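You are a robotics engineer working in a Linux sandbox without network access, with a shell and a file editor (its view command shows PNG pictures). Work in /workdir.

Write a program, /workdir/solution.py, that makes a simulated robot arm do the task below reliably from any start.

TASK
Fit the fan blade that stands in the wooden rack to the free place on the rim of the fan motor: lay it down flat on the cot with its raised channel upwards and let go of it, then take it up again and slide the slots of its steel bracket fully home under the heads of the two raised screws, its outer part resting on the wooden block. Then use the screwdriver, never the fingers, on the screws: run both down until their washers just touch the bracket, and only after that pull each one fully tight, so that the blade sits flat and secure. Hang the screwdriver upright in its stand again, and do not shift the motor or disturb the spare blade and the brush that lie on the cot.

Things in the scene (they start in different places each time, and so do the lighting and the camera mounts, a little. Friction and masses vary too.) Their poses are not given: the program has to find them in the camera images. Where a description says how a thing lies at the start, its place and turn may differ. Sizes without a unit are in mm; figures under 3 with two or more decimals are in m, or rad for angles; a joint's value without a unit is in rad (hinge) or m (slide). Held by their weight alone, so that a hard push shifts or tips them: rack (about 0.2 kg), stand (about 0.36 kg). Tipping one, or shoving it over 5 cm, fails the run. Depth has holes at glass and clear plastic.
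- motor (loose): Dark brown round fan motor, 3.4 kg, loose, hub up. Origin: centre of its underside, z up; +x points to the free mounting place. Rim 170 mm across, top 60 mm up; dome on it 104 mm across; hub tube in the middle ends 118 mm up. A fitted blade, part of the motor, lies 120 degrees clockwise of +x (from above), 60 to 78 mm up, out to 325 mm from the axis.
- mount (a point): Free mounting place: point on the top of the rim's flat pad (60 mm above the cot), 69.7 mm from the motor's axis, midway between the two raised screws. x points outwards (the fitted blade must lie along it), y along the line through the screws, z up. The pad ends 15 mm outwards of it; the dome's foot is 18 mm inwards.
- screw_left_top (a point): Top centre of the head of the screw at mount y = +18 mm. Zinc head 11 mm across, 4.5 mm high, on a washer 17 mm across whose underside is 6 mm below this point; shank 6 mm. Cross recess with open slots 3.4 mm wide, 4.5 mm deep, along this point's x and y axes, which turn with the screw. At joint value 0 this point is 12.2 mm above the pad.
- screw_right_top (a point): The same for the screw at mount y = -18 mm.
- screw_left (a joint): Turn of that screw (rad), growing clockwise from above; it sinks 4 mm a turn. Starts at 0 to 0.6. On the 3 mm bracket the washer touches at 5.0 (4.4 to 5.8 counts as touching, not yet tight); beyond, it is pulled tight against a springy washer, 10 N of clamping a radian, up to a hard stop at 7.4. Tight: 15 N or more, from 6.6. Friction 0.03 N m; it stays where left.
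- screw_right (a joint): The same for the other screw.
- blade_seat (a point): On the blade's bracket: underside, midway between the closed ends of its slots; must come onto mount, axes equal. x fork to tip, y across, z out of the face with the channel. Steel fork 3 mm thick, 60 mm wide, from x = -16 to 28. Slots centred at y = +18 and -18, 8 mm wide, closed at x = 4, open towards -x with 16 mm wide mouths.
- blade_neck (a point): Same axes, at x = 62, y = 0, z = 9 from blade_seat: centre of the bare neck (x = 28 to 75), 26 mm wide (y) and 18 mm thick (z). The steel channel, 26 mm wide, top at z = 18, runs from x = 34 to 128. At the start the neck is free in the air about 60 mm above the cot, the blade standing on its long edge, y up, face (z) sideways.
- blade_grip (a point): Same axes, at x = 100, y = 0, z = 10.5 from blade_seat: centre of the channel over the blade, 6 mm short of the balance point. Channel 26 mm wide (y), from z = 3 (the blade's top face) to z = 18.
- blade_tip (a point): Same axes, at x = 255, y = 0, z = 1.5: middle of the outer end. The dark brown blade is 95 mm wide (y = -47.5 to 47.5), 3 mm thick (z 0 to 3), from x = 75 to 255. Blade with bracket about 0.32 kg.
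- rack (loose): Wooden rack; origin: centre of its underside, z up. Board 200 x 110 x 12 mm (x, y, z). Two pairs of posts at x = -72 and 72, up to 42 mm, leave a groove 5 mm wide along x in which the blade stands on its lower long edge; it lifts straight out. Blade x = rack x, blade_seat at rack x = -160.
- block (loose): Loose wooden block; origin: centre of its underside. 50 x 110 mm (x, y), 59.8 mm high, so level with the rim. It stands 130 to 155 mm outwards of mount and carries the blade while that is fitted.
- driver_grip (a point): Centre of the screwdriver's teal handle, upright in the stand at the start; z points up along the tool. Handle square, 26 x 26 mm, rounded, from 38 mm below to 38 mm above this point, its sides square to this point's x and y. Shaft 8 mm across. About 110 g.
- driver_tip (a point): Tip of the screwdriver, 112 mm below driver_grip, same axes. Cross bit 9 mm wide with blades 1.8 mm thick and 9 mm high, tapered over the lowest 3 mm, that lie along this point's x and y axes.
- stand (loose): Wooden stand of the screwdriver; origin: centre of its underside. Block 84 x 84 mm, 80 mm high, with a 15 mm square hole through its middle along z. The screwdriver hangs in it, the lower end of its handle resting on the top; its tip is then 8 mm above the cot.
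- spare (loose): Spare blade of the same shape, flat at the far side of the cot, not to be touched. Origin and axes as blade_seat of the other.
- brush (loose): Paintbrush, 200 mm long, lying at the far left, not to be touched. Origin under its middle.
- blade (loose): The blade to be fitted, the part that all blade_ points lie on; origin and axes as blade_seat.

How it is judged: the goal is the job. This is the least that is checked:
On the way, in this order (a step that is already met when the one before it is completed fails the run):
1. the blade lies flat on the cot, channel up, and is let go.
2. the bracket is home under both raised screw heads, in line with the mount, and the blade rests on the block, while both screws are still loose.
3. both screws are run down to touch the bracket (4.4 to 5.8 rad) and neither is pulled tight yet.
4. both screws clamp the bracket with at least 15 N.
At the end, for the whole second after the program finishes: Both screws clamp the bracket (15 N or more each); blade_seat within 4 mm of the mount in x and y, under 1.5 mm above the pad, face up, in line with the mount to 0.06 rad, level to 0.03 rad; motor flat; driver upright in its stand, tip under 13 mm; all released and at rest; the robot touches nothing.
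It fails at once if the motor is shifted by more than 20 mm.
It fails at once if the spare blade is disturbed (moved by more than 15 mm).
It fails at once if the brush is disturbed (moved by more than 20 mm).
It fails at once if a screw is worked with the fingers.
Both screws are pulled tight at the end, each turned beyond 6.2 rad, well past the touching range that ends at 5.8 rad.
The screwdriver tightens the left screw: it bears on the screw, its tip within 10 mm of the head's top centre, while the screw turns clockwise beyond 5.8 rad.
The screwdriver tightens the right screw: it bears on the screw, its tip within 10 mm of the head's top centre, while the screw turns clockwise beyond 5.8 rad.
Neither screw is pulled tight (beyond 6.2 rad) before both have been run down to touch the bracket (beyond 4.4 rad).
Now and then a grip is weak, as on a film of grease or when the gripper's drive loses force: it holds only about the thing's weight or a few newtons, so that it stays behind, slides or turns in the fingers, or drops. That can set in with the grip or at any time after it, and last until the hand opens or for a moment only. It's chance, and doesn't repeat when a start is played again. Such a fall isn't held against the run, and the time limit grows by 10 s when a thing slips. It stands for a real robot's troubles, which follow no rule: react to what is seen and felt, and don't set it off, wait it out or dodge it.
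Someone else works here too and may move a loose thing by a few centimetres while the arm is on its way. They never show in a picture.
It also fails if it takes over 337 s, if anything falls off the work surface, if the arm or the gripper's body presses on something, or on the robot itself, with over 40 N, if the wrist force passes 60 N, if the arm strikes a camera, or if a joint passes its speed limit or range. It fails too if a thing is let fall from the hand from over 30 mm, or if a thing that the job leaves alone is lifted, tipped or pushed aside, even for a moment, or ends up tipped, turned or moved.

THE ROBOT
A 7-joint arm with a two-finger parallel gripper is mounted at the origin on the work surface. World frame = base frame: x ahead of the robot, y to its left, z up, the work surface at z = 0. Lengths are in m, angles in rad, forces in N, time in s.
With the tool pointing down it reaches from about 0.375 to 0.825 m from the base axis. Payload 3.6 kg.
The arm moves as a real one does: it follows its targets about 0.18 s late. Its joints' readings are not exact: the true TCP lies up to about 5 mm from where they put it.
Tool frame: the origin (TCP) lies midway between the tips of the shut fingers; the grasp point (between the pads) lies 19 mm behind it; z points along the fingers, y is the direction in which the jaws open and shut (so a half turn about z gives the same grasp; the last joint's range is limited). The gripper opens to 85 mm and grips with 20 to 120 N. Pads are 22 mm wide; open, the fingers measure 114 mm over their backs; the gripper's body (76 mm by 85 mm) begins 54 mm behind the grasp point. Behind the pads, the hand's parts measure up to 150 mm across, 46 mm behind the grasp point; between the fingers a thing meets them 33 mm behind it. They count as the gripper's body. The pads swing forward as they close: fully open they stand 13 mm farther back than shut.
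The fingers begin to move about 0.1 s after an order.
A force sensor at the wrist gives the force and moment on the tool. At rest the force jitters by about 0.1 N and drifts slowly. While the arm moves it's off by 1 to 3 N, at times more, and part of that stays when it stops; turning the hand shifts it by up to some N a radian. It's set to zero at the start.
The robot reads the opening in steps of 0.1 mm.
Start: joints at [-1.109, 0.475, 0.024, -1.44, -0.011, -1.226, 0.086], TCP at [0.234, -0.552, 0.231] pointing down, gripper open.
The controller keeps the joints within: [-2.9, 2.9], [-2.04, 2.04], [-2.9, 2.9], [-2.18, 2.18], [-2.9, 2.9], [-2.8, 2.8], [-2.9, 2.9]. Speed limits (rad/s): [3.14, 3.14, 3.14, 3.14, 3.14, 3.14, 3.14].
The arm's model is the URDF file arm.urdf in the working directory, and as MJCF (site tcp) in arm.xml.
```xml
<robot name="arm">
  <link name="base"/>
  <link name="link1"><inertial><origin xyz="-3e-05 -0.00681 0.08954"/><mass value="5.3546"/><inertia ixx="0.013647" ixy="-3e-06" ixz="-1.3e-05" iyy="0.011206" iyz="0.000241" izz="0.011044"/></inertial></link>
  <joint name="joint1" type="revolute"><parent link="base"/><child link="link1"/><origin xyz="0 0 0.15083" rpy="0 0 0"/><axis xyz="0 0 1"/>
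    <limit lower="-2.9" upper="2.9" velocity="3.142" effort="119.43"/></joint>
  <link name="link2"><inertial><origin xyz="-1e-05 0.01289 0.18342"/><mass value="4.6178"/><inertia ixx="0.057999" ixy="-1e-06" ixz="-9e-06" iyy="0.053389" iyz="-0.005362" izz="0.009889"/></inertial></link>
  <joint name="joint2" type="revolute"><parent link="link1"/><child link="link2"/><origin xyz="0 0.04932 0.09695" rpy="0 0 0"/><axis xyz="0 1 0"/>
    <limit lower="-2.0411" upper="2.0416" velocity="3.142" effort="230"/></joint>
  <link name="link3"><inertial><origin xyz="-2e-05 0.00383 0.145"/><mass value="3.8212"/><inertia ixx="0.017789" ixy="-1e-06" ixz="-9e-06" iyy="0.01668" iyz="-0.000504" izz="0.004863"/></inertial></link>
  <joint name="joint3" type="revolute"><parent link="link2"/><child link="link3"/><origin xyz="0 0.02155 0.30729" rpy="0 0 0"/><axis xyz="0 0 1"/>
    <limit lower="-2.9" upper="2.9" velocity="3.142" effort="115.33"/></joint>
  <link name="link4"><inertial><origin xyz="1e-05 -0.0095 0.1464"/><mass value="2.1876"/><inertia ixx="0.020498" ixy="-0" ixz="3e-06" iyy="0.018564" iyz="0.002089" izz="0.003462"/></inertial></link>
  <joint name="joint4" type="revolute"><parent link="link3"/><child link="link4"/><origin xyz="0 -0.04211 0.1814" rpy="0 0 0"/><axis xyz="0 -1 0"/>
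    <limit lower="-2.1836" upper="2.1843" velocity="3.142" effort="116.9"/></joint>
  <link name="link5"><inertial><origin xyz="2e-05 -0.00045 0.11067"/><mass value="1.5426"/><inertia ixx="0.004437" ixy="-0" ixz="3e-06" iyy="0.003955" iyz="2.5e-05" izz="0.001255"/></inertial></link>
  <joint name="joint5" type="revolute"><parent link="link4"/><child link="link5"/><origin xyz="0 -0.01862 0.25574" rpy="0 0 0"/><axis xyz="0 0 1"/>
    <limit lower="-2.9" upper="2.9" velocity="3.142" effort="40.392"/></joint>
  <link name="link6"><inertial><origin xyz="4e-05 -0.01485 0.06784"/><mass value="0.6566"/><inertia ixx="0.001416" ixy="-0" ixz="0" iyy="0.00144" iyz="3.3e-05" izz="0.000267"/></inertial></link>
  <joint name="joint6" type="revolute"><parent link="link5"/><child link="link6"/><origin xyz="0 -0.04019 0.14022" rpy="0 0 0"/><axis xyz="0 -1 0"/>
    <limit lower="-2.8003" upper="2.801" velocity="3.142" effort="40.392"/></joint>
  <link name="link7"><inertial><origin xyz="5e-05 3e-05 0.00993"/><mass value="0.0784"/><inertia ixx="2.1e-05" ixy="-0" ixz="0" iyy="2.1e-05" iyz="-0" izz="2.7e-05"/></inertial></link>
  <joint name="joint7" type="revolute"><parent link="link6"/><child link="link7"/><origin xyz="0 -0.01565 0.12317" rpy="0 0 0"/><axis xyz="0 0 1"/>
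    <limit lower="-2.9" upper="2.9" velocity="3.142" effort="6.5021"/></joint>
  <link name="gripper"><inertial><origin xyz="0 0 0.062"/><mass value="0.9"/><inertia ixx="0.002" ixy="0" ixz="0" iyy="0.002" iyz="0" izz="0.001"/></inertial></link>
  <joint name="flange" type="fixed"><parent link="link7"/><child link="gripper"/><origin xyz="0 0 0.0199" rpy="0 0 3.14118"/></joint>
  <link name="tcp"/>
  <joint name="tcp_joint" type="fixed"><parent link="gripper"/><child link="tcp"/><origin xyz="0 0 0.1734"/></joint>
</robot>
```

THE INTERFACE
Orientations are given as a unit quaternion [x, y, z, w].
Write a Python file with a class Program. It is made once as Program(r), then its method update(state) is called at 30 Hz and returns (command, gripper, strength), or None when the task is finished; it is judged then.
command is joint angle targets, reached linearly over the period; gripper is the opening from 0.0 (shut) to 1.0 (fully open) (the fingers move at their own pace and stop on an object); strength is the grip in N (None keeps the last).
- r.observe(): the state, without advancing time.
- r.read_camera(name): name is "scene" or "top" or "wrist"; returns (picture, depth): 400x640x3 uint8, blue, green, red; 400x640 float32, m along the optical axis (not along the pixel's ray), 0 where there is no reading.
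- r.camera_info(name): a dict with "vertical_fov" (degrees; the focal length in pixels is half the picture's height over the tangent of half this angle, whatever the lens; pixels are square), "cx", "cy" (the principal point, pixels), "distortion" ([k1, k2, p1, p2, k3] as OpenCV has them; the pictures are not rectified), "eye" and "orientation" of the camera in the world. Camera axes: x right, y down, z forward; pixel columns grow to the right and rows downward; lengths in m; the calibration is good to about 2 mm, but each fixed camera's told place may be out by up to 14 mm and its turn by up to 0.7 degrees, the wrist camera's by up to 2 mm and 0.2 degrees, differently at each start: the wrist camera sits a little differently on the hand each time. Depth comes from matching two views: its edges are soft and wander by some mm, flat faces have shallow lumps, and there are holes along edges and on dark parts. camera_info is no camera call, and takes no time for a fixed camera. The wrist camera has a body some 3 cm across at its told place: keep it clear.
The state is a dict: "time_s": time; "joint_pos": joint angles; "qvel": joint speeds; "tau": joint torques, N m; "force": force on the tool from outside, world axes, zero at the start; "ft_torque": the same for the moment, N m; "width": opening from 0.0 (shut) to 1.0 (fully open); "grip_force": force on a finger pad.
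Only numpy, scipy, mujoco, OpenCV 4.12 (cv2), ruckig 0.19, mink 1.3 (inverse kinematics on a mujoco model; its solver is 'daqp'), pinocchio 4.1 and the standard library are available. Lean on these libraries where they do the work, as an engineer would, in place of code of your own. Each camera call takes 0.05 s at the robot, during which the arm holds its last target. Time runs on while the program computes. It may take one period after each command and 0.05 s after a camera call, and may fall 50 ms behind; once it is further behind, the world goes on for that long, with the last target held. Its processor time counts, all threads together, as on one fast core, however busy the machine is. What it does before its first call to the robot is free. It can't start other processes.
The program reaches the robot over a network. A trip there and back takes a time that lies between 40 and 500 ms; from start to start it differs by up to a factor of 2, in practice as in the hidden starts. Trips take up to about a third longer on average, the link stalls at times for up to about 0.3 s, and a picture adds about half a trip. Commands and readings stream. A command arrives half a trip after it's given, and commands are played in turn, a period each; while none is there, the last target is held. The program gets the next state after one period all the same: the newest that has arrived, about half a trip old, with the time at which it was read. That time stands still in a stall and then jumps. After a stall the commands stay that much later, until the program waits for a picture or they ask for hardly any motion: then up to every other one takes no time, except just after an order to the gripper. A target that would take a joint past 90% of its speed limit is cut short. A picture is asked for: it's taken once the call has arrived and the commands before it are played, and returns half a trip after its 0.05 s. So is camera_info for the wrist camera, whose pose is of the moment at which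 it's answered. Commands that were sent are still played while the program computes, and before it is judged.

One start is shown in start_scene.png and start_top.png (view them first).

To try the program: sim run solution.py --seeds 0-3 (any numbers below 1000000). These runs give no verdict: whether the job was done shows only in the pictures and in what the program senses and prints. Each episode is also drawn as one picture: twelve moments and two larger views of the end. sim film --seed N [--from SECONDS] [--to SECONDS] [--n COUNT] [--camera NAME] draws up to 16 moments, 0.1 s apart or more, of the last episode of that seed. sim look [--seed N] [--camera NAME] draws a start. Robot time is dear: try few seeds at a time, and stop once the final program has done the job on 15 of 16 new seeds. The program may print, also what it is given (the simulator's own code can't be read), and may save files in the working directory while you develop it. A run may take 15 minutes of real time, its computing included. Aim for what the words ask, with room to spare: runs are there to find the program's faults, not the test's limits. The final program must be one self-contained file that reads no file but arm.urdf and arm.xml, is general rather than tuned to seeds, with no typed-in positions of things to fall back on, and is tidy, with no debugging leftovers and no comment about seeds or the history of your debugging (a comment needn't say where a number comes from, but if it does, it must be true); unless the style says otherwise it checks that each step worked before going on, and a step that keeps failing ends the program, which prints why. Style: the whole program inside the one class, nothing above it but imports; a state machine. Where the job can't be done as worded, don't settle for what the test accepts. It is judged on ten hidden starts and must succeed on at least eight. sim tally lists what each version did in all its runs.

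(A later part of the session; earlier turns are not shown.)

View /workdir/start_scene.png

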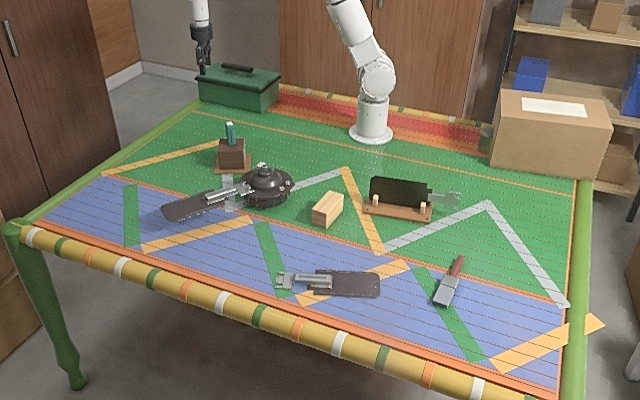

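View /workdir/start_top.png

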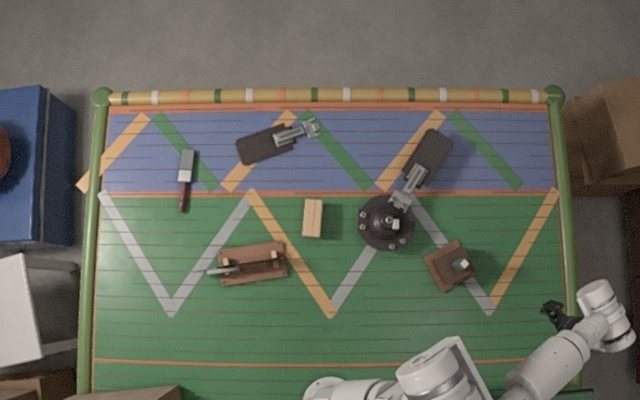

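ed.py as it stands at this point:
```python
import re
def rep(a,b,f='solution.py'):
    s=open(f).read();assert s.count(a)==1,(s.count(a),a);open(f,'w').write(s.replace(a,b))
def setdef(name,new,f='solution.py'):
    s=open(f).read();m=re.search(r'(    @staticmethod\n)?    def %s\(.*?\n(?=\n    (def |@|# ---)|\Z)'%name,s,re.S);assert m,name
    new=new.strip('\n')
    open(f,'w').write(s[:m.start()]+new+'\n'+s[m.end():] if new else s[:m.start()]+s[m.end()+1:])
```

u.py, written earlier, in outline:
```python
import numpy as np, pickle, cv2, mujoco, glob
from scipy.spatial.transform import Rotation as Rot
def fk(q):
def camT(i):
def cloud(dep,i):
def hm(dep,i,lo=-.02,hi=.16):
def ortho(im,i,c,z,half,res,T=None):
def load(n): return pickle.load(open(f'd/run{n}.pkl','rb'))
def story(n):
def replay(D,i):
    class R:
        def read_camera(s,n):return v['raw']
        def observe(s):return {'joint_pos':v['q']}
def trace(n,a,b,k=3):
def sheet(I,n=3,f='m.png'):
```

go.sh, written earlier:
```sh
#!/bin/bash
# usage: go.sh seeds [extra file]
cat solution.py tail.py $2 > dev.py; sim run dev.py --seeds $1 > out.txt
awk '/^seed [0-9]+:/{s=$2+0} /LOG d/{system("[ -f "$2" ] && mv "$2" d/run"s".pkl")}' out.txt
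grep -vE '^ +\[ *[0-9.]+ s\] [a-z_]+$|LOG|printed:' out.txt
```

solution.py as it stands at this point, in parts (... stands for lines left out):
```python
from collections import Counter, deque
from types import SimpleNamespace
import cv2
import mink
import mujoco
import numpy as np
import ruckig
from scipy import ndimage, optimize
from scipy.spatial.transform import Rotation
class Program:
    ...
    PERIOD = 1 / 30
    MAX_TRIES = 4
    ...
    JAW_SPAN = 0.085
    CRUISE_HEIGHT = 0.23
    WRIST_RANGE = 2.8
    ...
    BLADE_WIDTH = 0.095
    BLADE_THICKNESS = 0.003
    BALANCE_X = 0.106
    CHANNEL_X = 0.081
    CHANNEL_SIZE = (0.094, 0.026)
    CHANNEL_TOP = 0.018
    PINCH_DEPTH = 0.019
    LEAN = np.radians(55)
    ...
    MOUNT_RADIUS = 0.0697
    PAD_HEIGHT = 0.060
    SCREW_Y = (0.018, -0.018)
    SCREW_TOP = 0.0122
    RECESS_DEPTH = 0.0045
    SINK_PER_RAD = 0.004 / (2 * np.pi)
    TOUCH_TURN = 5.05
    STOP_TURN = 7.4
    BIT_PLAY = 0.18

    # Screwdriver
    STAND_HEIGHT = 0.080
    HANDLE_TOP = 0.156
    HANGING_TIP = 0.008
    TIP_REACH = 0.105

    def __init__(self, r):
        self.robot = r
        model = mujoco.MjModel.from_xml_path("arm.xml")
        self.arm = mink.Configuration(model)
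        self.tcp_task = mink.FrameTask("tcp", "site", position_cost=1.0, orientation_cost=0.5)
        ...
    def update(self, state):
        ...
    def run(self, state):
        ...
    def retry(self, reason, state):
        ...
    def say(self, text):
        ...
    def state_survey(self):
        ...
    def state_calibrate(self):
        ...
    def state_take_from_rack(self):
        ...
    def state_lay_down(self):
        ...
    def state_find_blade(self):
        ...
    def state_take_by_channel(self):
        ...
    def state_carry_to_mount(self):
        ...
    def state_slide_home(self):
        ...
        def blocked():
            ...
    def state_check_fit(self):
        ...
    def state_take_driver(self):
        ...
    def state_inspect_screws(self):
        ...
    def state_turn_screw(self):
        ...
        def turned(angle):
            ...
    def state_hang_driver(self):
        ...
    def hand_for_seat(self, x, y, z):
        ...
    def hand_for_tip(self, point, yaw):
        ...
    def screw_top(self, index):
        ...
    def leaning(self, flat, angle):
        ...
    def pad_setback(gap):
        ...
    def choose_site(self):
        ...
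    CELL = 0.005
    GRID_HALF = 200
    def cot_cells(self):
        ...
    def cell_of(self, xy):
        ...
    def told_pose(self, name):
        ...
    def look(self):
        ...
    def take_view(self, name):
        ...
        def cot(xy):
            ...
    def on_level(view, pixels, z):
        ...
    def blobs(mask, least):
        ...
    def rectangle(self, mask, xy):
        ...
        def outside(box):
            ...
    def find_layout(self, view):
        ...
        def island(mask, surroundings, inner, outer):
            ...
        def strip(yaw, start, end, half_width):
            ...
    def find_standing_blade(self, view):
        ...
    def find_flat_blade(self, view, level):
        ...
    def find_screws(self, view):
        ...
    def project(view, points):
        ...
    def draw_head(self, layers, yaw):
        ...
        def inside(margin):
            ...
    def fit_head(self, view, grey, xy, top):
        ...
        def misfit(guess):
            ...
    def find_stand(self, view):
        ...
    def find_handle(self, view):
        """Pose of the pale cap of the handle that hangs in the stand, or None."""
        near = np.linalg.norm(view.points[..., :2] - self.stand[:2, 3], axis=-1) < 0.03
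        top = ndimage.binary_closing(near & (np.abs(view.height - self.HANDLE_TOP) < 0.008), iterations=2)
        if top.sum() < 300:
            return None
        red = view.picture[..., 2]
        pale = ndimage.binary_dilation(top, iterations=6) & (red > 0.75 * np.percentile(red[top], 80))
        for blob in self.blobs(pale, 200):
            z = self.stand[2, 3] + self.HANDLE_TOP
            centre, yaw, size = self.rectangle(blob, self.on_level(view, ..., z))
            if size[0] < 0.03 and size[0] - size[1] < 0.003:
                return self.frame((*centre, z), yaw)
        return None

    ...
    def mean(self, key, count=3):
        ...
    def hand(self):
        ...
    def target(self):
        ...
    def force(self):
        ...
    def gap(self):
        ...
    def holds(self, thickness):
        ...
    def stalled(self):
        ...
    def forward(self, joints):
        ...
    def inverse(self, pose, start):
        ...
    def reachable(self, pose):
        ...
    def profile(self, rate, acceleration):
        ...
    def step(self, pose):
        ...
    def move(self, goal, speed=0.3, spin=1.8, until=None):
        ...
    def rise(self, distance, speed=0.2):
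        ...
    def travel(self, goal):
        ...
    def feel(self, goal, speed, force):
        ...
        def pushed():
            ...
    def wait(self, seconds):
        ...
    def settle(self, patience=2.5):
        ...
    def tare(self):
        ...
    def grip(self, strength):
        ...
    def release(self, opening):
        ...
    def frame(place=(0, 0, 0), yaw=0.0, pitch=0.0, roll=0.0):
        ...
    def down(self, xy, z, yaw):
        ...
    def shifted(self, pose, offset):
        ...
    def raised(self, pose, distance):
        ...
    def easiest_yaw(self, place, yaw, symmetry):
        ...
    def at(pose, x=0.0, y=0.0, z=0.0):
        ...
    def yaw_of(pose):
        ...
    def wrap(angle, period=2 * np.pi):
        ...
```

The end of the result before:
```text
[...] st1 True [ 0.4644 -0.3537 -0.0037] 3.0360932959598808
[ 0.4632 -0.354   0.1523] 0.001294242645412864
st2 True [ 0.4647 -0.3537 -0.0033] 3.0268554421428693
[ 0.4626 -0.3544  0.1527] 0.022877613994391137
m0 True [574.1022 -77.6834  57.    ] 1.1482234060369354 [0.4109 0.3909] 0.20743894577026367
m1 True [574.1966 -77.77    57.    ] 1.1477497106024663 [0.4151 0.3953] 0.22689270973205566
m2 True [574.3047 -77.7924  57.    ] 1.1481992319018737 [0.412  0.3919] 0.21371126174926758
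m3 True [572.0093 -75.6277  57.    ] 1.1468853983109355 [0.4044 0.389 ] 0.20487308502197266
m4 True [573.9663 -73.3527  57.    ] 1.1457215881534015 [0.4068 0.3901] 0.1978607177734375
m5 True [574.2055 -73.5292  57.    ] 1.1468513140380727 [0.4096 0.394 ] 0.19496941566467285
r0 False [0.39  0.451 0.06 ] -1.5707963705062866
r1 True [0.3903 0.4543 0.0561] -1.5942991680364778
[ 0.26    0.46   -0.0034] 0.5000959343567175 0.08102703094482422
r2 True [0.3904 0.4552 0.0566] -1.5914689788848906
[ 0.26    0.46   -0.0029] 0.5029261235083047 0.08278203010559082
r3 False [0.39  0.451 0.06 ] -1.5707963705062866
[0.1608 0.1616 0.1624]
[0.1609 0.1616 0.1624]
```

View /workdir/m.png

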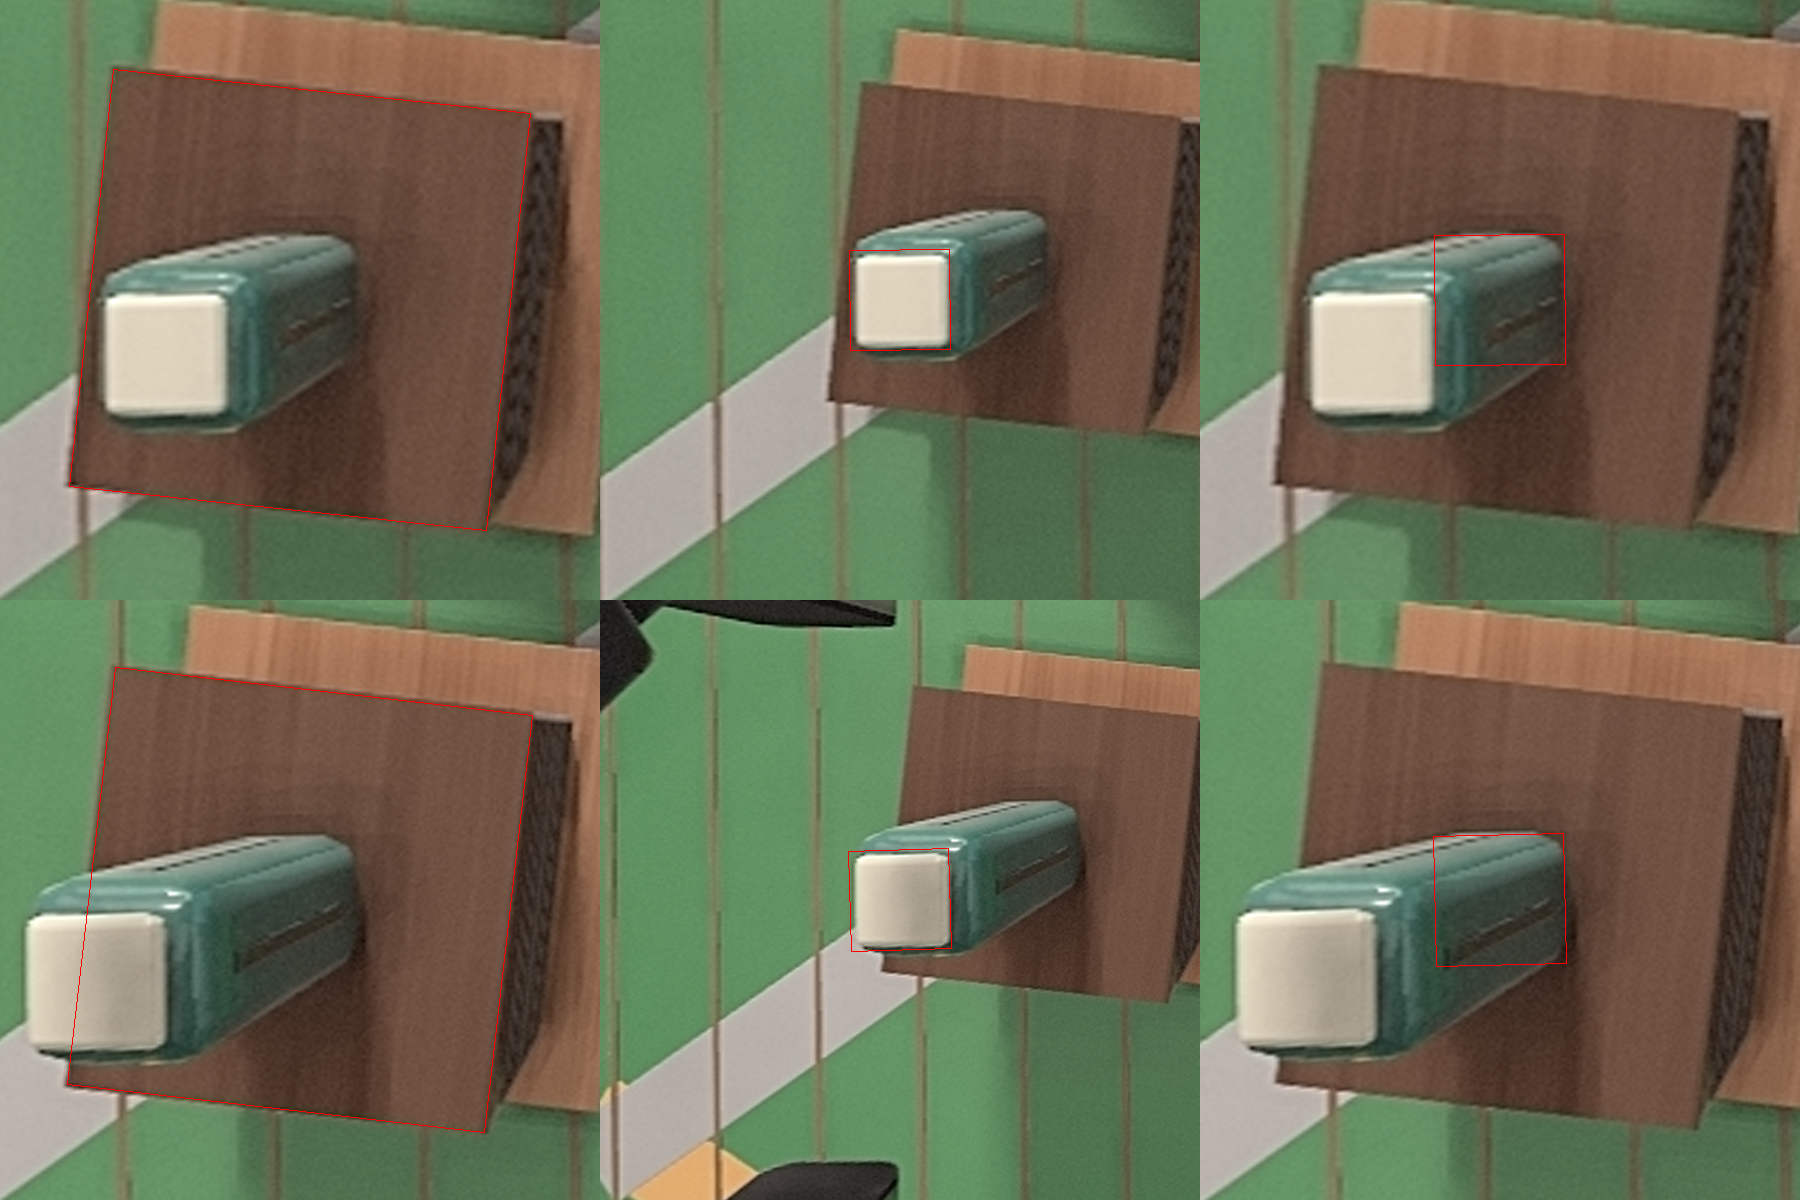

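```bash
cd /workdir; python3 - <<'E'
from ed import *
rep("HANDLE_TOP = 0.156","HANDLE_TOP = 0.160")
rep("TIP_REACH = 0.105","TIP_REACH = 0.108")
rep("z = self.stand[2, 3] + self.HANDLE_TOP","z = np.nanmedian(view.points[blob][:, 2]) - 0.001")
E
./go.sh 0; python3 -c "
from u import *
story(0);views(0,range(4,22))"
```

View /workdir/m.png

```text
seed 0: ran (68.52 s, 0.82 s of it while the program computed)
  peaks (forces smoothed over 0.04 s; joint_speed as a share of its limit): {'wrist_N': 19.39, 'joint_speed': 0.57}
    [ 43.9 s] the blade did not come up with the hand
    [ 51.6 s] the blade did not come up with the hand
    [ 59.0 s] the blade did not come up with the hand
    [ 66.9 s] gave up in take_by_channel: the blade did not come up with the hand (4 times)
seed 0 drawn, picture: /workdir/pics/film_6_0.png
1 run
   0.0 survey
   0.1      view 0
   0.1      find_layout True [390. 451.  60.] [-1.5708  0.      0.    ]
   0.1 calibrate
   4.4      view 1
   4.4      find_screws True [574.3866 -73.4366  56.5924] [1.1465 0.     0.    ] [0.4005 0.391 ] [np.float64(0.86), np.float64(0.87)] 36.3
   6.3      view 2
   6.3      find_screws True [574.331  -73.3315  56.7547] [1.1457 0.     0.    ] [0.4131 0.3883] [np.float64(0.87), np.float64(0.87)] 36.32
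   9.7      view 3
   9.7      find_screws True [574.1906 -77.9485  56.7998] [1.147 0.    0.   ] [0.4072 0.3899] [np.float64(0.8), np.float64(0.82)] 36.42
   9.7 take_from_rack
  13.8      view 4
  13.8      find_standing_blade True [389.5143 456.4004  55.935 ] [-1.5949  0.      1.5708]
  15.8      view 5
  15.8      find_standing_blade True [389.7957 457.3668  56.4976] [-1.5939  0.      1.5708]
  15.8      choose_site  [154.9361 562.9942  -3.0024] [-1.3321  0.      0.    ]
  22.2 lay_down
  35.8 find_blade
  38.0      view 6
  38.0      find_flat_blade True [121.657  553.4889  -2.6219] [-1.3124  0.      0.    ]
  38.0 take_by_channel
  43.9 the blade did not come up with the hand
  43.9 find_blade
  45.4      view 7
  45.4      find_flat_blade True [121.4183 553.8388  -2.615 ] [-1.3071  0.      0.    ]
  45.4 take_by_channel
  51.6 the blade did not come up with the hand
  51.6 find_blade
  53.0      view 8
  53.0      find_flat_blade True [121.1553 553.9749  -2.6311] [-1.3021  0.      0.    ]
  53.0 take_by_channel
  59.0 the blade did not come up with the hand
  59.0 find_blade
  60.5      view 9
  60.5      find_flat_blade True [120.9234 554.1904  -2.6448] [-1.2958  0.      0.    ]
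  60.5 take_by_channel
  66.9 gave up in take_by_channel: the blade did not come up with the hand (4 times)
```

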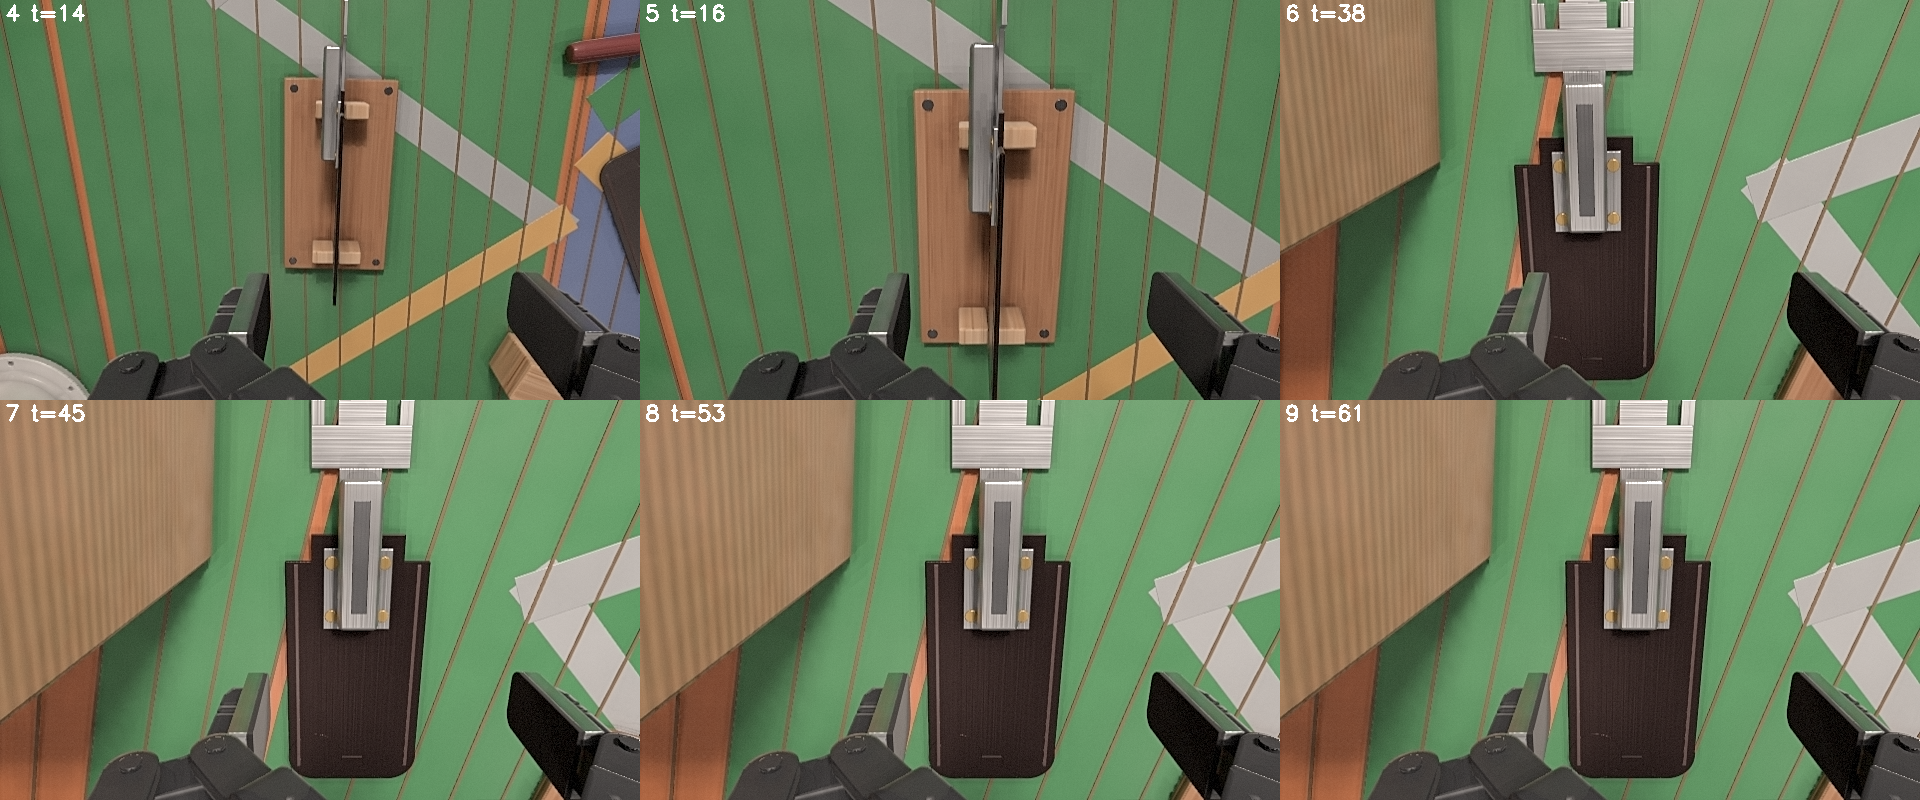

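```bash
cd /workdir; python3 -c "
from u import *
trace(0,18,22.5,6);trace(0,26,44,5)"; sim film --seed 0 --from 29 --to 35.5 --n 12 --camera wrist
```

```text
18.02 [385.8 351.4 115.4] [386.4 351.3 125. ] q7 -0.721 -0.721 [ -4.4 -10.1   0. ] [-0.34  0.15  0.1 ] 50.0 0
18.23 [385.8 351.4 107.6] [386.4 351.3 123.6] q7 -0.721 -0.721 [ -4.7 -10.7   0. ] [-0.37  0.16  0.11] 50.0 0
18.43 [385.8 351.4  99.8] [387.2 352.1 117.1] q7 -0.721 -0.721 [ -4.7 -10.    0.5] [-0.36  0.15  0.1 ] 50.0 0
18.62 [385.8 351.4  92. ] [386.5 351.4 108.9] q7 -0.721 -0.721 [-4.6 -9.7 -0.4] [-0.34  0.15  0.1 ] 50.0 0
18.81 [385.8 351.4  85.3] [386.3 351.2 101.9] q7 -0.721 -0.721 [-4.  -9.5  0.3] [-0.34  0.15  0.1 ] 50.0 0
19.00 [385.8 351.4  85. ] [386.2 351.1  94.4] q7 -0.721 -0.721 [ -4.5 -10.7  -0. ] [-0.34  0.15  0.11] 50.0 0
19.23 [385.8 351.4  85. ] [386.  351.1  86.7] q7 -0.721 -0.721 [ -4.5 -10.    0.3] [-0.34  0.14  0.11] 50.0 0
19.43 [385.8 351.4  85. ] [385.9 351.4  85.2] q7 -0.721 -0.721 [ -4.4 -10.1  -0. ] [-0.34  0.14  0.11] 50.0 0
19.62 [385.8 351.4  85. ] [385.8 351.5  85.1] q7 -0.721 -0.721 [ -4.2 -10.   -0. ] [-0.35  0.15  0.12] 50.0 0
19.82 [385.8 351.4  85. ] [385.8 351.5  85. ] q7 -0.721 -0.721 [ -4.4 -10.1  -0. ] [-0.35  0.14  0.11] 39.2 0
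20.02 [385.8 351.4  85. ] [385.7 351.5  85. ] q7 -0.721 -0.721 [-5.3 -9.1  0.1] [-0.26  0.3   0.09] 9.4 0
20.23 [385.8 351.4  85. ] [386.  351.5  85.1] q7 -0.721 -0.724 [ -4.4 -10.    5. ] [-0.38  0.15  0.12] 1.3 66
20.40 [385.8 351.4  85. ] [386.  351.5  85.1] q7 -0.721 -0.724 [ -4.4 -10.1   4.7] [-0.4   0.13  0.1 ] 1.3 66
20.62 [385.8 351.4  91.7] [386.  351.5  85.1] q7 -0.721 -0.724 [ -4.2 -10.1   4.6] [-0.39  0.13  0.11] 1.3 66
20.82 [385.8 351.4  99.7] [386.  351.5  85.1] q7 -0.721 -0.724 [ -4.3 -10.2   4.7] [-0.38  0.13  0.12] 1.3 66
21.00 [385.8 351.4 100. ] [383.9 349.3  85.9] q7 -0.721 -0.723 [ -4.6 -10.6  -4.2] [-0.36  0.08  0.14] 1.3 65
21.21 [385.8 351.4 100. ] [385.2 350.1  95.8] q7 -0.721 -0.721 [ -4.1 -10.4  -3. ] [-0.34  0.12  0.11] 1.3 65
21.42 [385.8 351.4 100. ] [385.4 350.9  99.1] q7 -0.721 -0.721 [-4.5 -9.9 -3.5] [-0.35  0.16  0.13] 1.3 65
21.62 [385.8 351.4 100. ] [385.4 351.   99.8] q7 -0.721 -0.721 [ -4.4 -10.1  -3.7] [-0.34  0.18  0.11] 1.3 65
21.82 [385.8 351.4 100. ] [385.4 351.   99.9] q7 -0.721 -0.721 [ -4.3 -10.   -3.7] [-0.34  0.16  0.11] 1.3 65
22.02 [385.8 351.4 100. ] [385.4 351.  100. ] q7 -0.721 -0.721 [ -4.3 -10.   -3.7] [-0.33  0.18  0.12] 1.3 65
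22.23 [385.8 351.4 100. ] [385.6 351.1 100. ] q7 -0.721 -0.721 [ -4.5 -10.1  -3.7] [-0.35  0.21  0.11] 1.3 65
22.41 [385.8 351.4 110.6] [385.7 351.3 100. ] q7 -0.721 -0.721 [ -4.5 -10.1  -3.7] [-0.37  0.24  0.09] 1.3 65
26.06 [175.  458.8  72.1] [175.4 458.7  72.2] q7 -0.990 -0.990 [ -2.8 -10.9  -1.3] [-0.07 -0.71  0.27] 1.3 65
26.23 [175.  458.8  72.1] [175.4 458.7  72.2] q7 -0.990 -0.990 [ -2.7 -10.7  -1.4] [-0.06 -0.7   0.3 ] 1.3 65
26.37 [175.  458.8  72.1] [175.4 458.6  72.1] q7 -0.990 -0.990 [ -2.8 -10.9  -1.5] [-0.07 -0.7   0.27] 1.3 65
26.55 [175.  458.8  72.1] [175.4 458.6  72.1] q7 -0.990 -0.990 [ -2.7 -10.9  -1.7] [-0.06 -0.7   0.27] 1.3 65
26.73 [175.  458.8  72.1] [175.2 458.7  72.1] q7 -0.990 -0.990 [ -2.8 -10.8  -1.4] [-0.07 -0.7   0.28] 1.3 65
26.89 [175.  458.8  71.8] [175.1 458.8  72.1] q7 -0.990 -0.990 [ -2.8 -10.7  -1.5] [-0.06 -0.7   0.29] 1.3 65
26.92 [175.  458.8  71.4] [175.1 458.8  72.1] q7 -0.990 -0.990 [ -2.8 -10.8  -1.6] [-0.06 -0.7   0.28] 1.3 65
27.21 [175.  458.8  70.9] [175.  458.8  72.1] q7 -0.991 -0.990 [ -2.9 -10.8  -1.6] [-0.06 -0.7   0.27] 1.3 65
27.39 [175.  458.8  70.1] [175.  458.8  72.1] q7 -0.991 -0.990 [ -2.8 -10.8  -1.5] [-0.07 -0.69  0.28] 1.3 65
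27.56 [175.  458.8  69.3] [175.  458.9  71.5] q7 -0.992 -0.990 [ -2.7 -10.7  -1.6] [-0.04 -0.71  0.28] 1.3 65
27.70 [175.  458.8  68.4] [174.9 458.8  70.9] q7 -0.993 -0.991 [ -2.8 -10.8  -1.6] [-0.06 -0.69  0.28] 1.3 65
27.89 [175.  458.8  67.6] [175.  458.8  69.9] q7 -0.993 -0.991 [ -2.7 -10.9  -1.6] [-0.06 -0.7   0.29] 1.3 65
28.06 [175.  458.8  66.8] [174.9 458.8  69.1] q7 -0.994 -0.992 [ -2.6 -10.8  -1.4] [-0.05 -0.7   0.28] 1.3 65
28.23 [175.  458.8  65.9] [175.  458.8  68.3] q7 -0.995 -0.993 [ -2.9 -10.7  -1.6] [-0.05 -0.69  0.28] 1.3 65
28.38 [175.  458.8  65.1] [175.  458.8  67.5] q7 -0.995 -0.993 [ -2.7 -10.8  -1.5] [-0.06 -0.7   0.27] 1.3 65
28.42 [175.  458.8  64.8] [174.9 458.8  67.4] q7 -0.995 -0.993 [ -3.  -10.7  -1.3] [-0.08 -0.71  0.3 ] 1.3 65
28.72 [175.  458.8  64.4] [175.  458.8  65.9] q7 -0.996 -0.995 [ -2.6 -10.6  -1.6] [-0.05 -0.72  0.28] 1.3 65
28.87 [175.  458.8  63.6] [174.9 458.8  65.7] q7 -0.996 -0.995 [ -2.7 -10.6  -1.5] [-0.04 -0.69  0.28] 1.3 65
29.05 [175.  458.8  62.8] [174.9 458.8  65.1] q7 -0.997 -0.995 [ -2.9 -10.6  -1.6] [-0.05 -0.71  0.28] 1.3 65
29.22 [175.  458.8  62. ] [175.  458.8  64.7] q7 -0.998 -0.996 [ -2.6 -10.9  -1.8] [-0.06 -0.71  0.29] 1.3 65
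29.39 [175.  458.8  61.1] [174.9 458.8  63.9] q7 -0.998 -0.996 [ -2.9 -10.6  -1.8] [-0.04 -0.69  0.29] 1.3 65
29.55 [175.  458.8  60.3] [175.  458.8  63.1] q7 -0.999 -0.997 [ -2.8 -10.6  -1.8] [-0.06 -0.71  0.29] 1.3 65
29.73 [175.  458.8  59.5] [175.  458.8  62.2] q7 -1.000 -0.998 [ -2.6 -10.8  -1.7] [-0.06 -0.73  0.3 ] 1.3 65
29.88 [175.  458.8  58.6] [174.9 458.8  61.5] q7 -1.000 -0.998 [ -2.7 -10.7  -1.7] [-0.05 -0.7   0.28] 1.3 65
30.04 [175.  458.8  57.8] [174.9 458.8  60.8] q7 -1.001 -0.999 [ -2.6 -10.8  -0.2] [-0.11 -0.53  0.3 ] 1.3 66
30.15 [172.6 458.2  59.5] [175.  458.9  60.5] q7 -0.999 -0.999 [ -2.3 -10.7   2.7] [-0.19 -0.23  0.29] 1.3 66
30.38 [169.6 457.5  61.7] [175.5 458.9  59.9] q7 -0.996 -1.000 [ -1.7 -10.8   7.3] [-0.48  0.42  0.38] 1.3 67
30.55 [166.5 456.7  63.8] [175.9 458.7  59.5] q7 -0.994 -0.997 [-1.3 -9.9 10.1] [-0.29  0.74  0.2 ] 1.3 67
30.73 [163.2 455.9  65.6] [175.9 457.3  57.9] q7 -0.991 -0.997 [ -2.7 -10.1   0.2] [-0.07 -0.44  0.24] 8.5 1
30.89 [159.7 455.1  67. ] [171.7 456.3  58. ] q7 -0.989 -0.997 [ -2.4 -10.5   0.1] [-0.1  -0.46  0.27] 16.0 1
31.05 [156.1 454.2  68.2] [168.5 456.4  61.2] q7 -0.987 -0.996 [ -2.8 -10.9   1. ] [-0.15 -0.38  0.29] 23.1 0
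31.23 [152.2 453.2  69.2] [165.  456.   64.2] q7 -0.985 -0.995 [ -1.8 -10.5   0.4] [-0.11 -0.46  0.29] 31.2 1
31.39 [151.7 453.1  71.4] [161.6 455.4  66.1] q7 -0.983 -0.991 [ -2.4 -10.6   0.4] [-0.11 -0.47  0.28] 38.7 1
31.56 [154.3 453.7  69.5] [158.1 454.5  67.6] q7 -0.985 -0.989 [ -2.2 -10.6   0.3] [-0.12 -0.45  0.28] 46.4 1
31.72 [159.3 455.   65.2] [154.5 453.6  68.6] q7 -0.991 -0.986 [ -2.8 -10.5   0.9] [-0.16 -0.37  0.29] 53.5 0
31.82 [165.3 456.4  59.3] [152.8 453.3  69.9] q7 -0.997 -0.985 [ -2.1 -10.7   0.8] [-0.14 -0.39  0.29] 56.0 1
32.06 [170.8 457.8  52.8] [152.1 453.5  70.8] q7 -1.004 -0.984 [ -2.4 -10.6   0.6] [-0.11 -0.41  0.27] 56.0 1
32.23 [175.7 458.9  45.9] [154.3 455.   69. ] q7 -1.011 -0.988 [ -2.5 -10.7   0.7] [-0.11 -0.41  0.28] 56.0 1
32.39 [179.9 460.   38.5] [159.2 456.7  63. ] q7 -1.017 -0.994 [ -2.6 -10.5   0.8] [-0.09 -0.41  0.27] 56.0 1
32.56 [183.5 460.9  30.8] [166.7 457.   56.6] q7 -1.024 -1.000 [ -3.2 -10.8   2.4] [-0.17 -0.22  0.3 ] 56.0 0
32.72 [186.  461.5  23.9] [173.9 457.6  50.1] q7 -1.029 -1.007 [ -2.4 -10.7   2.4] [-0.16 -0.26  0.28] 56.0 0
32.88 [187.2 461.7  20.1] [179.6 458.4  42.7] q7 -1.032 -1.014 [ -2.5 -11.1   1.8] [-0.16 -0.26  0.27] 56.0 0
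33.05 [187.4 461.8  19.4] [181.8 460.2  35.1] q7 -1.033 -1.020 [ -2.6 -10.6   2.1] [-0.15 -0.25  0.28] 56.0 0
33.22 [189.4 462.3  19.4] [184.4 461.2  27.7] q7 -1.033 -1.026 [ -2.1 -10.4   2. ] [-0.16 -0.27  0.27] 56.0 0
33.39 [192.6 463.1  19.4] [186.3 461.6  22.1] q7 -1.034 -1.031 [ -3.  -10.4   2.1] [-0.15 -0.26  0.27] 56.0 0
33.56 [195.8 463.9  19.4] [187.2 461.8  20. ] q7 -1.034 -1.033 [ -2.7 -11.    2. ] [-0.18 -0.25  0.28] 56.0 0
33.71 [199.  464.6  19.4] [189.  462.9  19.3] q7 -1.035 -1.033 [ -2.8 -10.7   2.1] [-0.18 -0.26  0.28] 56.0 0
33.89 [202.3 465.4  19.4] [191.9 463.6  19.3] q7 -1.035 -1.034 [ -2.7 -11.1   2.3] [-0.17 -0.25  0.27] 56.0 0
34.06 [205.5 466.2  19.4] [195.2 464.1  19.3] q7 -1.036 -1.034 [ -2.5 -10.9   2.1] [-0.17 -0.27  0.28] 56.0 0
34.23 [208.7 467.   19.4] [198.6 464.7  19.3] q7 -1.036 -1.035 [ -2.7 -11.    1.9] [-0.15 -0.26  0.27] 56.0 0
34.39 [211.9 467.8  19.4] [201.9 465.4  19.4] q7 -1.037 -1.035 [ -3.1 -11.    1.9] [-0.17 -0.25  0.29] 56.0 0
34.56 [214.5 468.4  19.4] [205.1 466.2  19.4] q7 -1.037 -1.036 [ -3.2 -10.6   2. ] [-0.17 -0.26  0.28] 56.0 0
34.72 [214.6 468.4  19.4] [208.1 466.9  19.4] q7 -1.037 -1.036 [ -2.8 -10.8   2.3] [-0.17 -0.26  0.28] 56.0 0
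34.88 [214.6 468.4  19.4] [211.3 467.7  19.4] q7 -1.037 -1.037 [ -2.9 -10.3   2.1] [-0.16 -0.24  0.27] 56.0 0
35.05 [214.6 468.4  23.6] [213.9 468.2  19.4] q7 -1.034 -1.037 [ -2.7 -10.8   1.7] [-0.16 -0.26  0.27] 56.0 0
35.22 [214.6 468.4  45. ] [215.1 468.1  19.4] q7 -1.019 -1.037 [ -2.9 -10.8   1.8] [-0.18 -0.26  0.28] 56.0 0
35.39 [214.6 468.4  77.5] [215.1 467.5  19.9] q7 -0.996 -1.036 [ -2.7 -10.7   1.8] [-0.15 -0.26  0.29] 56.0 0
35.56 [214.6 468.4 102.4] [214.9 466.8  31.2] q7 -0.978 -1.027 [ -2.2 -11.5   1.5] [-0.15 -0.28  0.27] 56.0 0
35.73 [214.6 468.4 109.3] [215.1 468.1  59.6] q7 -0.973 -1.008 [ -2.7 -10.2   1.6] [-0.17 -0.25  0.28] 56.0 0
35.89 [214.2 468.3 109.5] [214.9 468.8  89. ] q7 -0.971 -0.988 [ -2.8 -11.    2.8] [-0.18 -0.25  0.29] 56.0 0
36.06 [211.4 467.6 110.1] [214.4 468.8 104.8] q7 -0.955 -0.977 [ -2.6 -10.5   2.7] [-0.17 -0.24  0.28] 56.0 0
36.23 [205.5 466.2 111.4] [214.2 468.7 108.6] q7 -0.913 -0.973 [ -2.9 -10.9   1.4] [-0.16 -0.26  0.29] 70.0 0
36.38 [197.3 464.2 113.2] [214.7 468.6 109.9] q7 -0.830 -0.964 [ -2.8 -10.7   1.3] [-0.18 -0.25  0.28] 84.9 0
36.56 [189.1 462.2 115. ] [210.  467.4 110.8] q7 -0.711 -0.934 [ -2.  -11.    1.5] [-0.22 -0.2   0.25] 85.1 0
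36.72 [183.2 460.8 116.3] [202.  466.8 112.5] q7 -0.594 -0.877 [ -3.1 -10.9   1. ] [-0.23 -0.12  0.21] 85.1 0
36.89 [180.3 460.1 116.9] [193.7 464.4 114.4] q7 -0.527 -0.778 [ -3.1 -10.8   0.7] [-0.29 -0.06  0.18] 85.1 0
37.04 [180. 460. 117.] [183.4 464.1 116.1] q7 -0.519 -0.673 [ -2.7 -12.3   0.5] [-0.37  0.02  0.16] 85.1 0
37.22 [180. 460. 117.] [178.1 462.9 117.7] q7 -0.519 -0.572 [ -2.8 -11.6   0.5] [-0.38  0.07  0.11] 85.1 0
37.39 [180. 460. 117.] [177.  462.1 118. ] q7 -0.519 -0.528 [ -3.  -11.2   0.1] [-0.37  0.12  0.11] 85.1 0
37.56 [180. 460. 117.] [178.5 460.9 117.3] q7 -0.519 -0.520 [ -2.9 -10.8  -0. ] [-0.36  0.08  0.11] 85.1 0
37.73 [180. 460. 117.] [179.  460.5 117.1] q7 -0.519 -0.518 [ -3.  -10.9   0.1] [-0.37  0.1   0.1 ] 85.1 0
37.89 [180. 460. 117.] [179.6 460.2 117. ] q7 -0.519 -0.518 [ -2.9 -10.8   0.3] [-0.37  0.09  0.11] 85.1 0
38.42 [179.3 459.8 115. ] [180.2 459.9 117. ] q7 -0.518 -0.518 [ -2.9 -10.7   0.2] [-0.38  0.09  0.11] 85.1 0
38.60 [173.1 458.5  99. ] [180.2 459.9 117. ] q7 -0.510 -0.518 [ -3.  -10.7   0.1] [-0.38  0.1   0.11] 85.1 0
38.77 [161.7 455.9  68.8] [180.2 459.9 116.5] q7 -0.496 -0.518 [ -2.7 -10.8   0.2] [-0.36  0.08  0.09] 69.5 0
38.92 [151.8 453.7  42.9] [179.  459.2 109.6] q7 -0.483 -0.514 [ -2.4 -11.    1. ] [-0.37  0.09  0.11] 55.0 0
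39.09 [148.3 453.   33.6] [171.9 456.6  86.1] q7 -0.478 -0.504 [ -2.8 -10.2   0.1] [-0.37  0.09  0.1 ] 55.0 0
39.27 [148.2 452.9  33.4] [159.4 454.3  57.1] q7 -0.478 -0.490 [ -3.2 -10.6  -1.3] [-0.38  0.11  0.11] 55.0 0
39.42 [148.2 452.9  33.4] [150.9 453.1  40.9] q7 -0.478 -0.482 [ -3.4 -11.3  -0. ] [-0.38  0.12  0.1 ] 55.0 0
39.60 [148.2 452.9  33.4] [148.4 453.1  35. ] q7 -0.478 -0.479 [ -2.9 -10.6   0.1] [-0.37  0.11  0.1 ] 55.0 0
39.76 [148.2 452.9  33.4] [148.1 453.1  33.9] q7 -0.478 -0.478 [ -3.  -10.9   0.2] [-0.37  0.11  0.1 ] 55.0 0
39.93 [148.2 452.9  33.4] [148.1 453.1  33.5] q7 -0.478 -0.478 [ -2.8 -10.7   0.4] [-0.37  0.09  0.1 ] 55.0 0
40.10 [148.2 452.9  31.8] [148.1 453.   33.4] q7 -0.478 -0.478 [ -3.  -10.8   0.2] [-0.38  0.09  0.1 ] 55.0 0
40.27 [148.2 452.9  27.7] [148.1 453.   33.4] q7 -0.478 -0.478 [ -2.9 -10.8   0.2] [-0.36  0.09  0.11] 55.0 0
40.43 [148.2 452.9  23.7] [148.1 453.1  32.7] q7 -0.478 -0.478 [ -2.9 -10.8   0.3] [-0.37  0.1   0.1 ] 55.0 0
40.58 [148.2 452.9  19.6] [148.1 453.   30. ] q7 -0.478 -0.478 [ -2.8 -10.8  -0. ] [-0.38  0.08  0.08] 55.0 0
40.77 [148.2 452.9  15.5] [148.1 453.   25.8] q7 -0.478 -0.478 [ -2.9 -10.8   0.1] [-0.36  0.1   0.09] 55.0 0
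40.91 [148.2 452.9  11.5] [148.1 453.   22.4] q7 -0.478 -0.478 [ -2.9 -10.8   0.1] [-0.36  0.1   0.1 ] 55.0 0
41.10 [148.2 452.9   7.4] [148.1 453.   17.8] q7 -0.478 -0.478 [ -3.  -10.9   0.4] [-0.37  0.09  0.1 ] 55.0 0
41.27 [148.2 452.9   3.6] [148.1 453.   13.7] q7 -0.478 -0.478 [ -2.6 -11.    0.1] [-0.37  0.09  0.1 ] 55.0 0
41.41 [148.2 452.9   3.4] [148.2 453.   10.3] q7 -0.478 -0.478 [ -2.7 -10.9  -0. ] [-0.37  0.09  0.12] 55.0 0
41.59 [148.2 452.9   3.4] [148.2 452.9   5.9] q7 -0.478 -0.478 [ -3.  -11.1  -0. ] [-0.37  0.1   0.12] 55.0 0
41.77 [148.2 452.9   3.4] [148.2 452.9   3.8] q7 -0.478 -0.478 [ -3.1 -10.7   0.1] [-0.39  0.09  0.1 ] 55.0 0
41.93 [148.2 452.9   3.4] [148.2 453.    3.5] q7 -0.478 -0.478 [ -2.9 -10.8   0.2] [-0.36  0.1   0.09] 55.0 0
42.10 [148.2 452.9   3.4] [148.2 453.    3.4] q7 -0.478 -0.478 [ -2.9 -10.9   0.1] [-0.39  0.09  0.11] 55.0 0
42.26 [148.2 452.9   3.4] [148.2 453.    3.4] q7 -0.478 -0.478 [ -2.9 -10.8   0. ] [-0.36  0.1   0.11] 36.8 0
42.43 [148.2 452.9   3.4] [148.3 453.1   3.7] q7 -0.478 -0.478 [ -4.9 -10.4  20.6] [-0.32  0.51  0.06] 23.4 91
42.60 [148.2 452.9   3.4] [148.3 453.1   3.7] q7 -0.478 -0.478 [ -5.1 -10.4  19.1] [-0.25  0.55  0.08] 23.4 91
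42.75 [148.2 452.9   3.4] [148.3 453.1   3.7] q7 -0.478 -0.478 [ -5.2 -10.2  19.2] [-0.27  0.56  0.09] 23.4 91
42.92 [148.2 452.9   3.4] [148.3 453.1   3.7] q7 -0.478 -0.478 [ -5.2 -10.3  19.3] [-0.28  0.56  0.07] 23.4 91
43.09 [148.2 452.9   3.4] [148.5 453.    3.3] q7 -0.478 -0.478 [ -2.8 -10.8   0.4] [-0.37  0.1   0.11] 36.7 0
43.27 [148.2 452.9   4.3] [148.5 452.9   3.3] q7 -0.478 -0.478 [ -3.  -10.9  -0.1] [-0.37  0.09  0.11] 55.0 0
43.41 [148.2 452.9  17.9] [148.5 452.9   3.3] q7 -0.478 -0.478 [ -3.  -10.7  -0.1] [-0.36  0.11  0.11] 55.0 0
43.59 [148.2 452.9  44. ] [148.5 452.9   3.3] q7 -0.478 -0.478 [ -3.  -10.7  -0. ] [-0.37  0.1   0.1 ] 55.0 0
43.75 [148.2 452.9  61.3] [148.2 451.1   5.9] q7 -0.478 -0.478 [ -3.2 -10.8  -0.3] [-0.37  0.09  0.11] 55.0 0
43.88 [148.2 452.9  63.4] [148.6 448.9  18.9] q7 -0.478 -0.478 [ -2.3 -11.8  -0.1] [-0.39  0.09  0.1 ] 55.0 0
picture: /workdir/pics/part_0_0.png
```

View /workdir/pics/part_0_0.png

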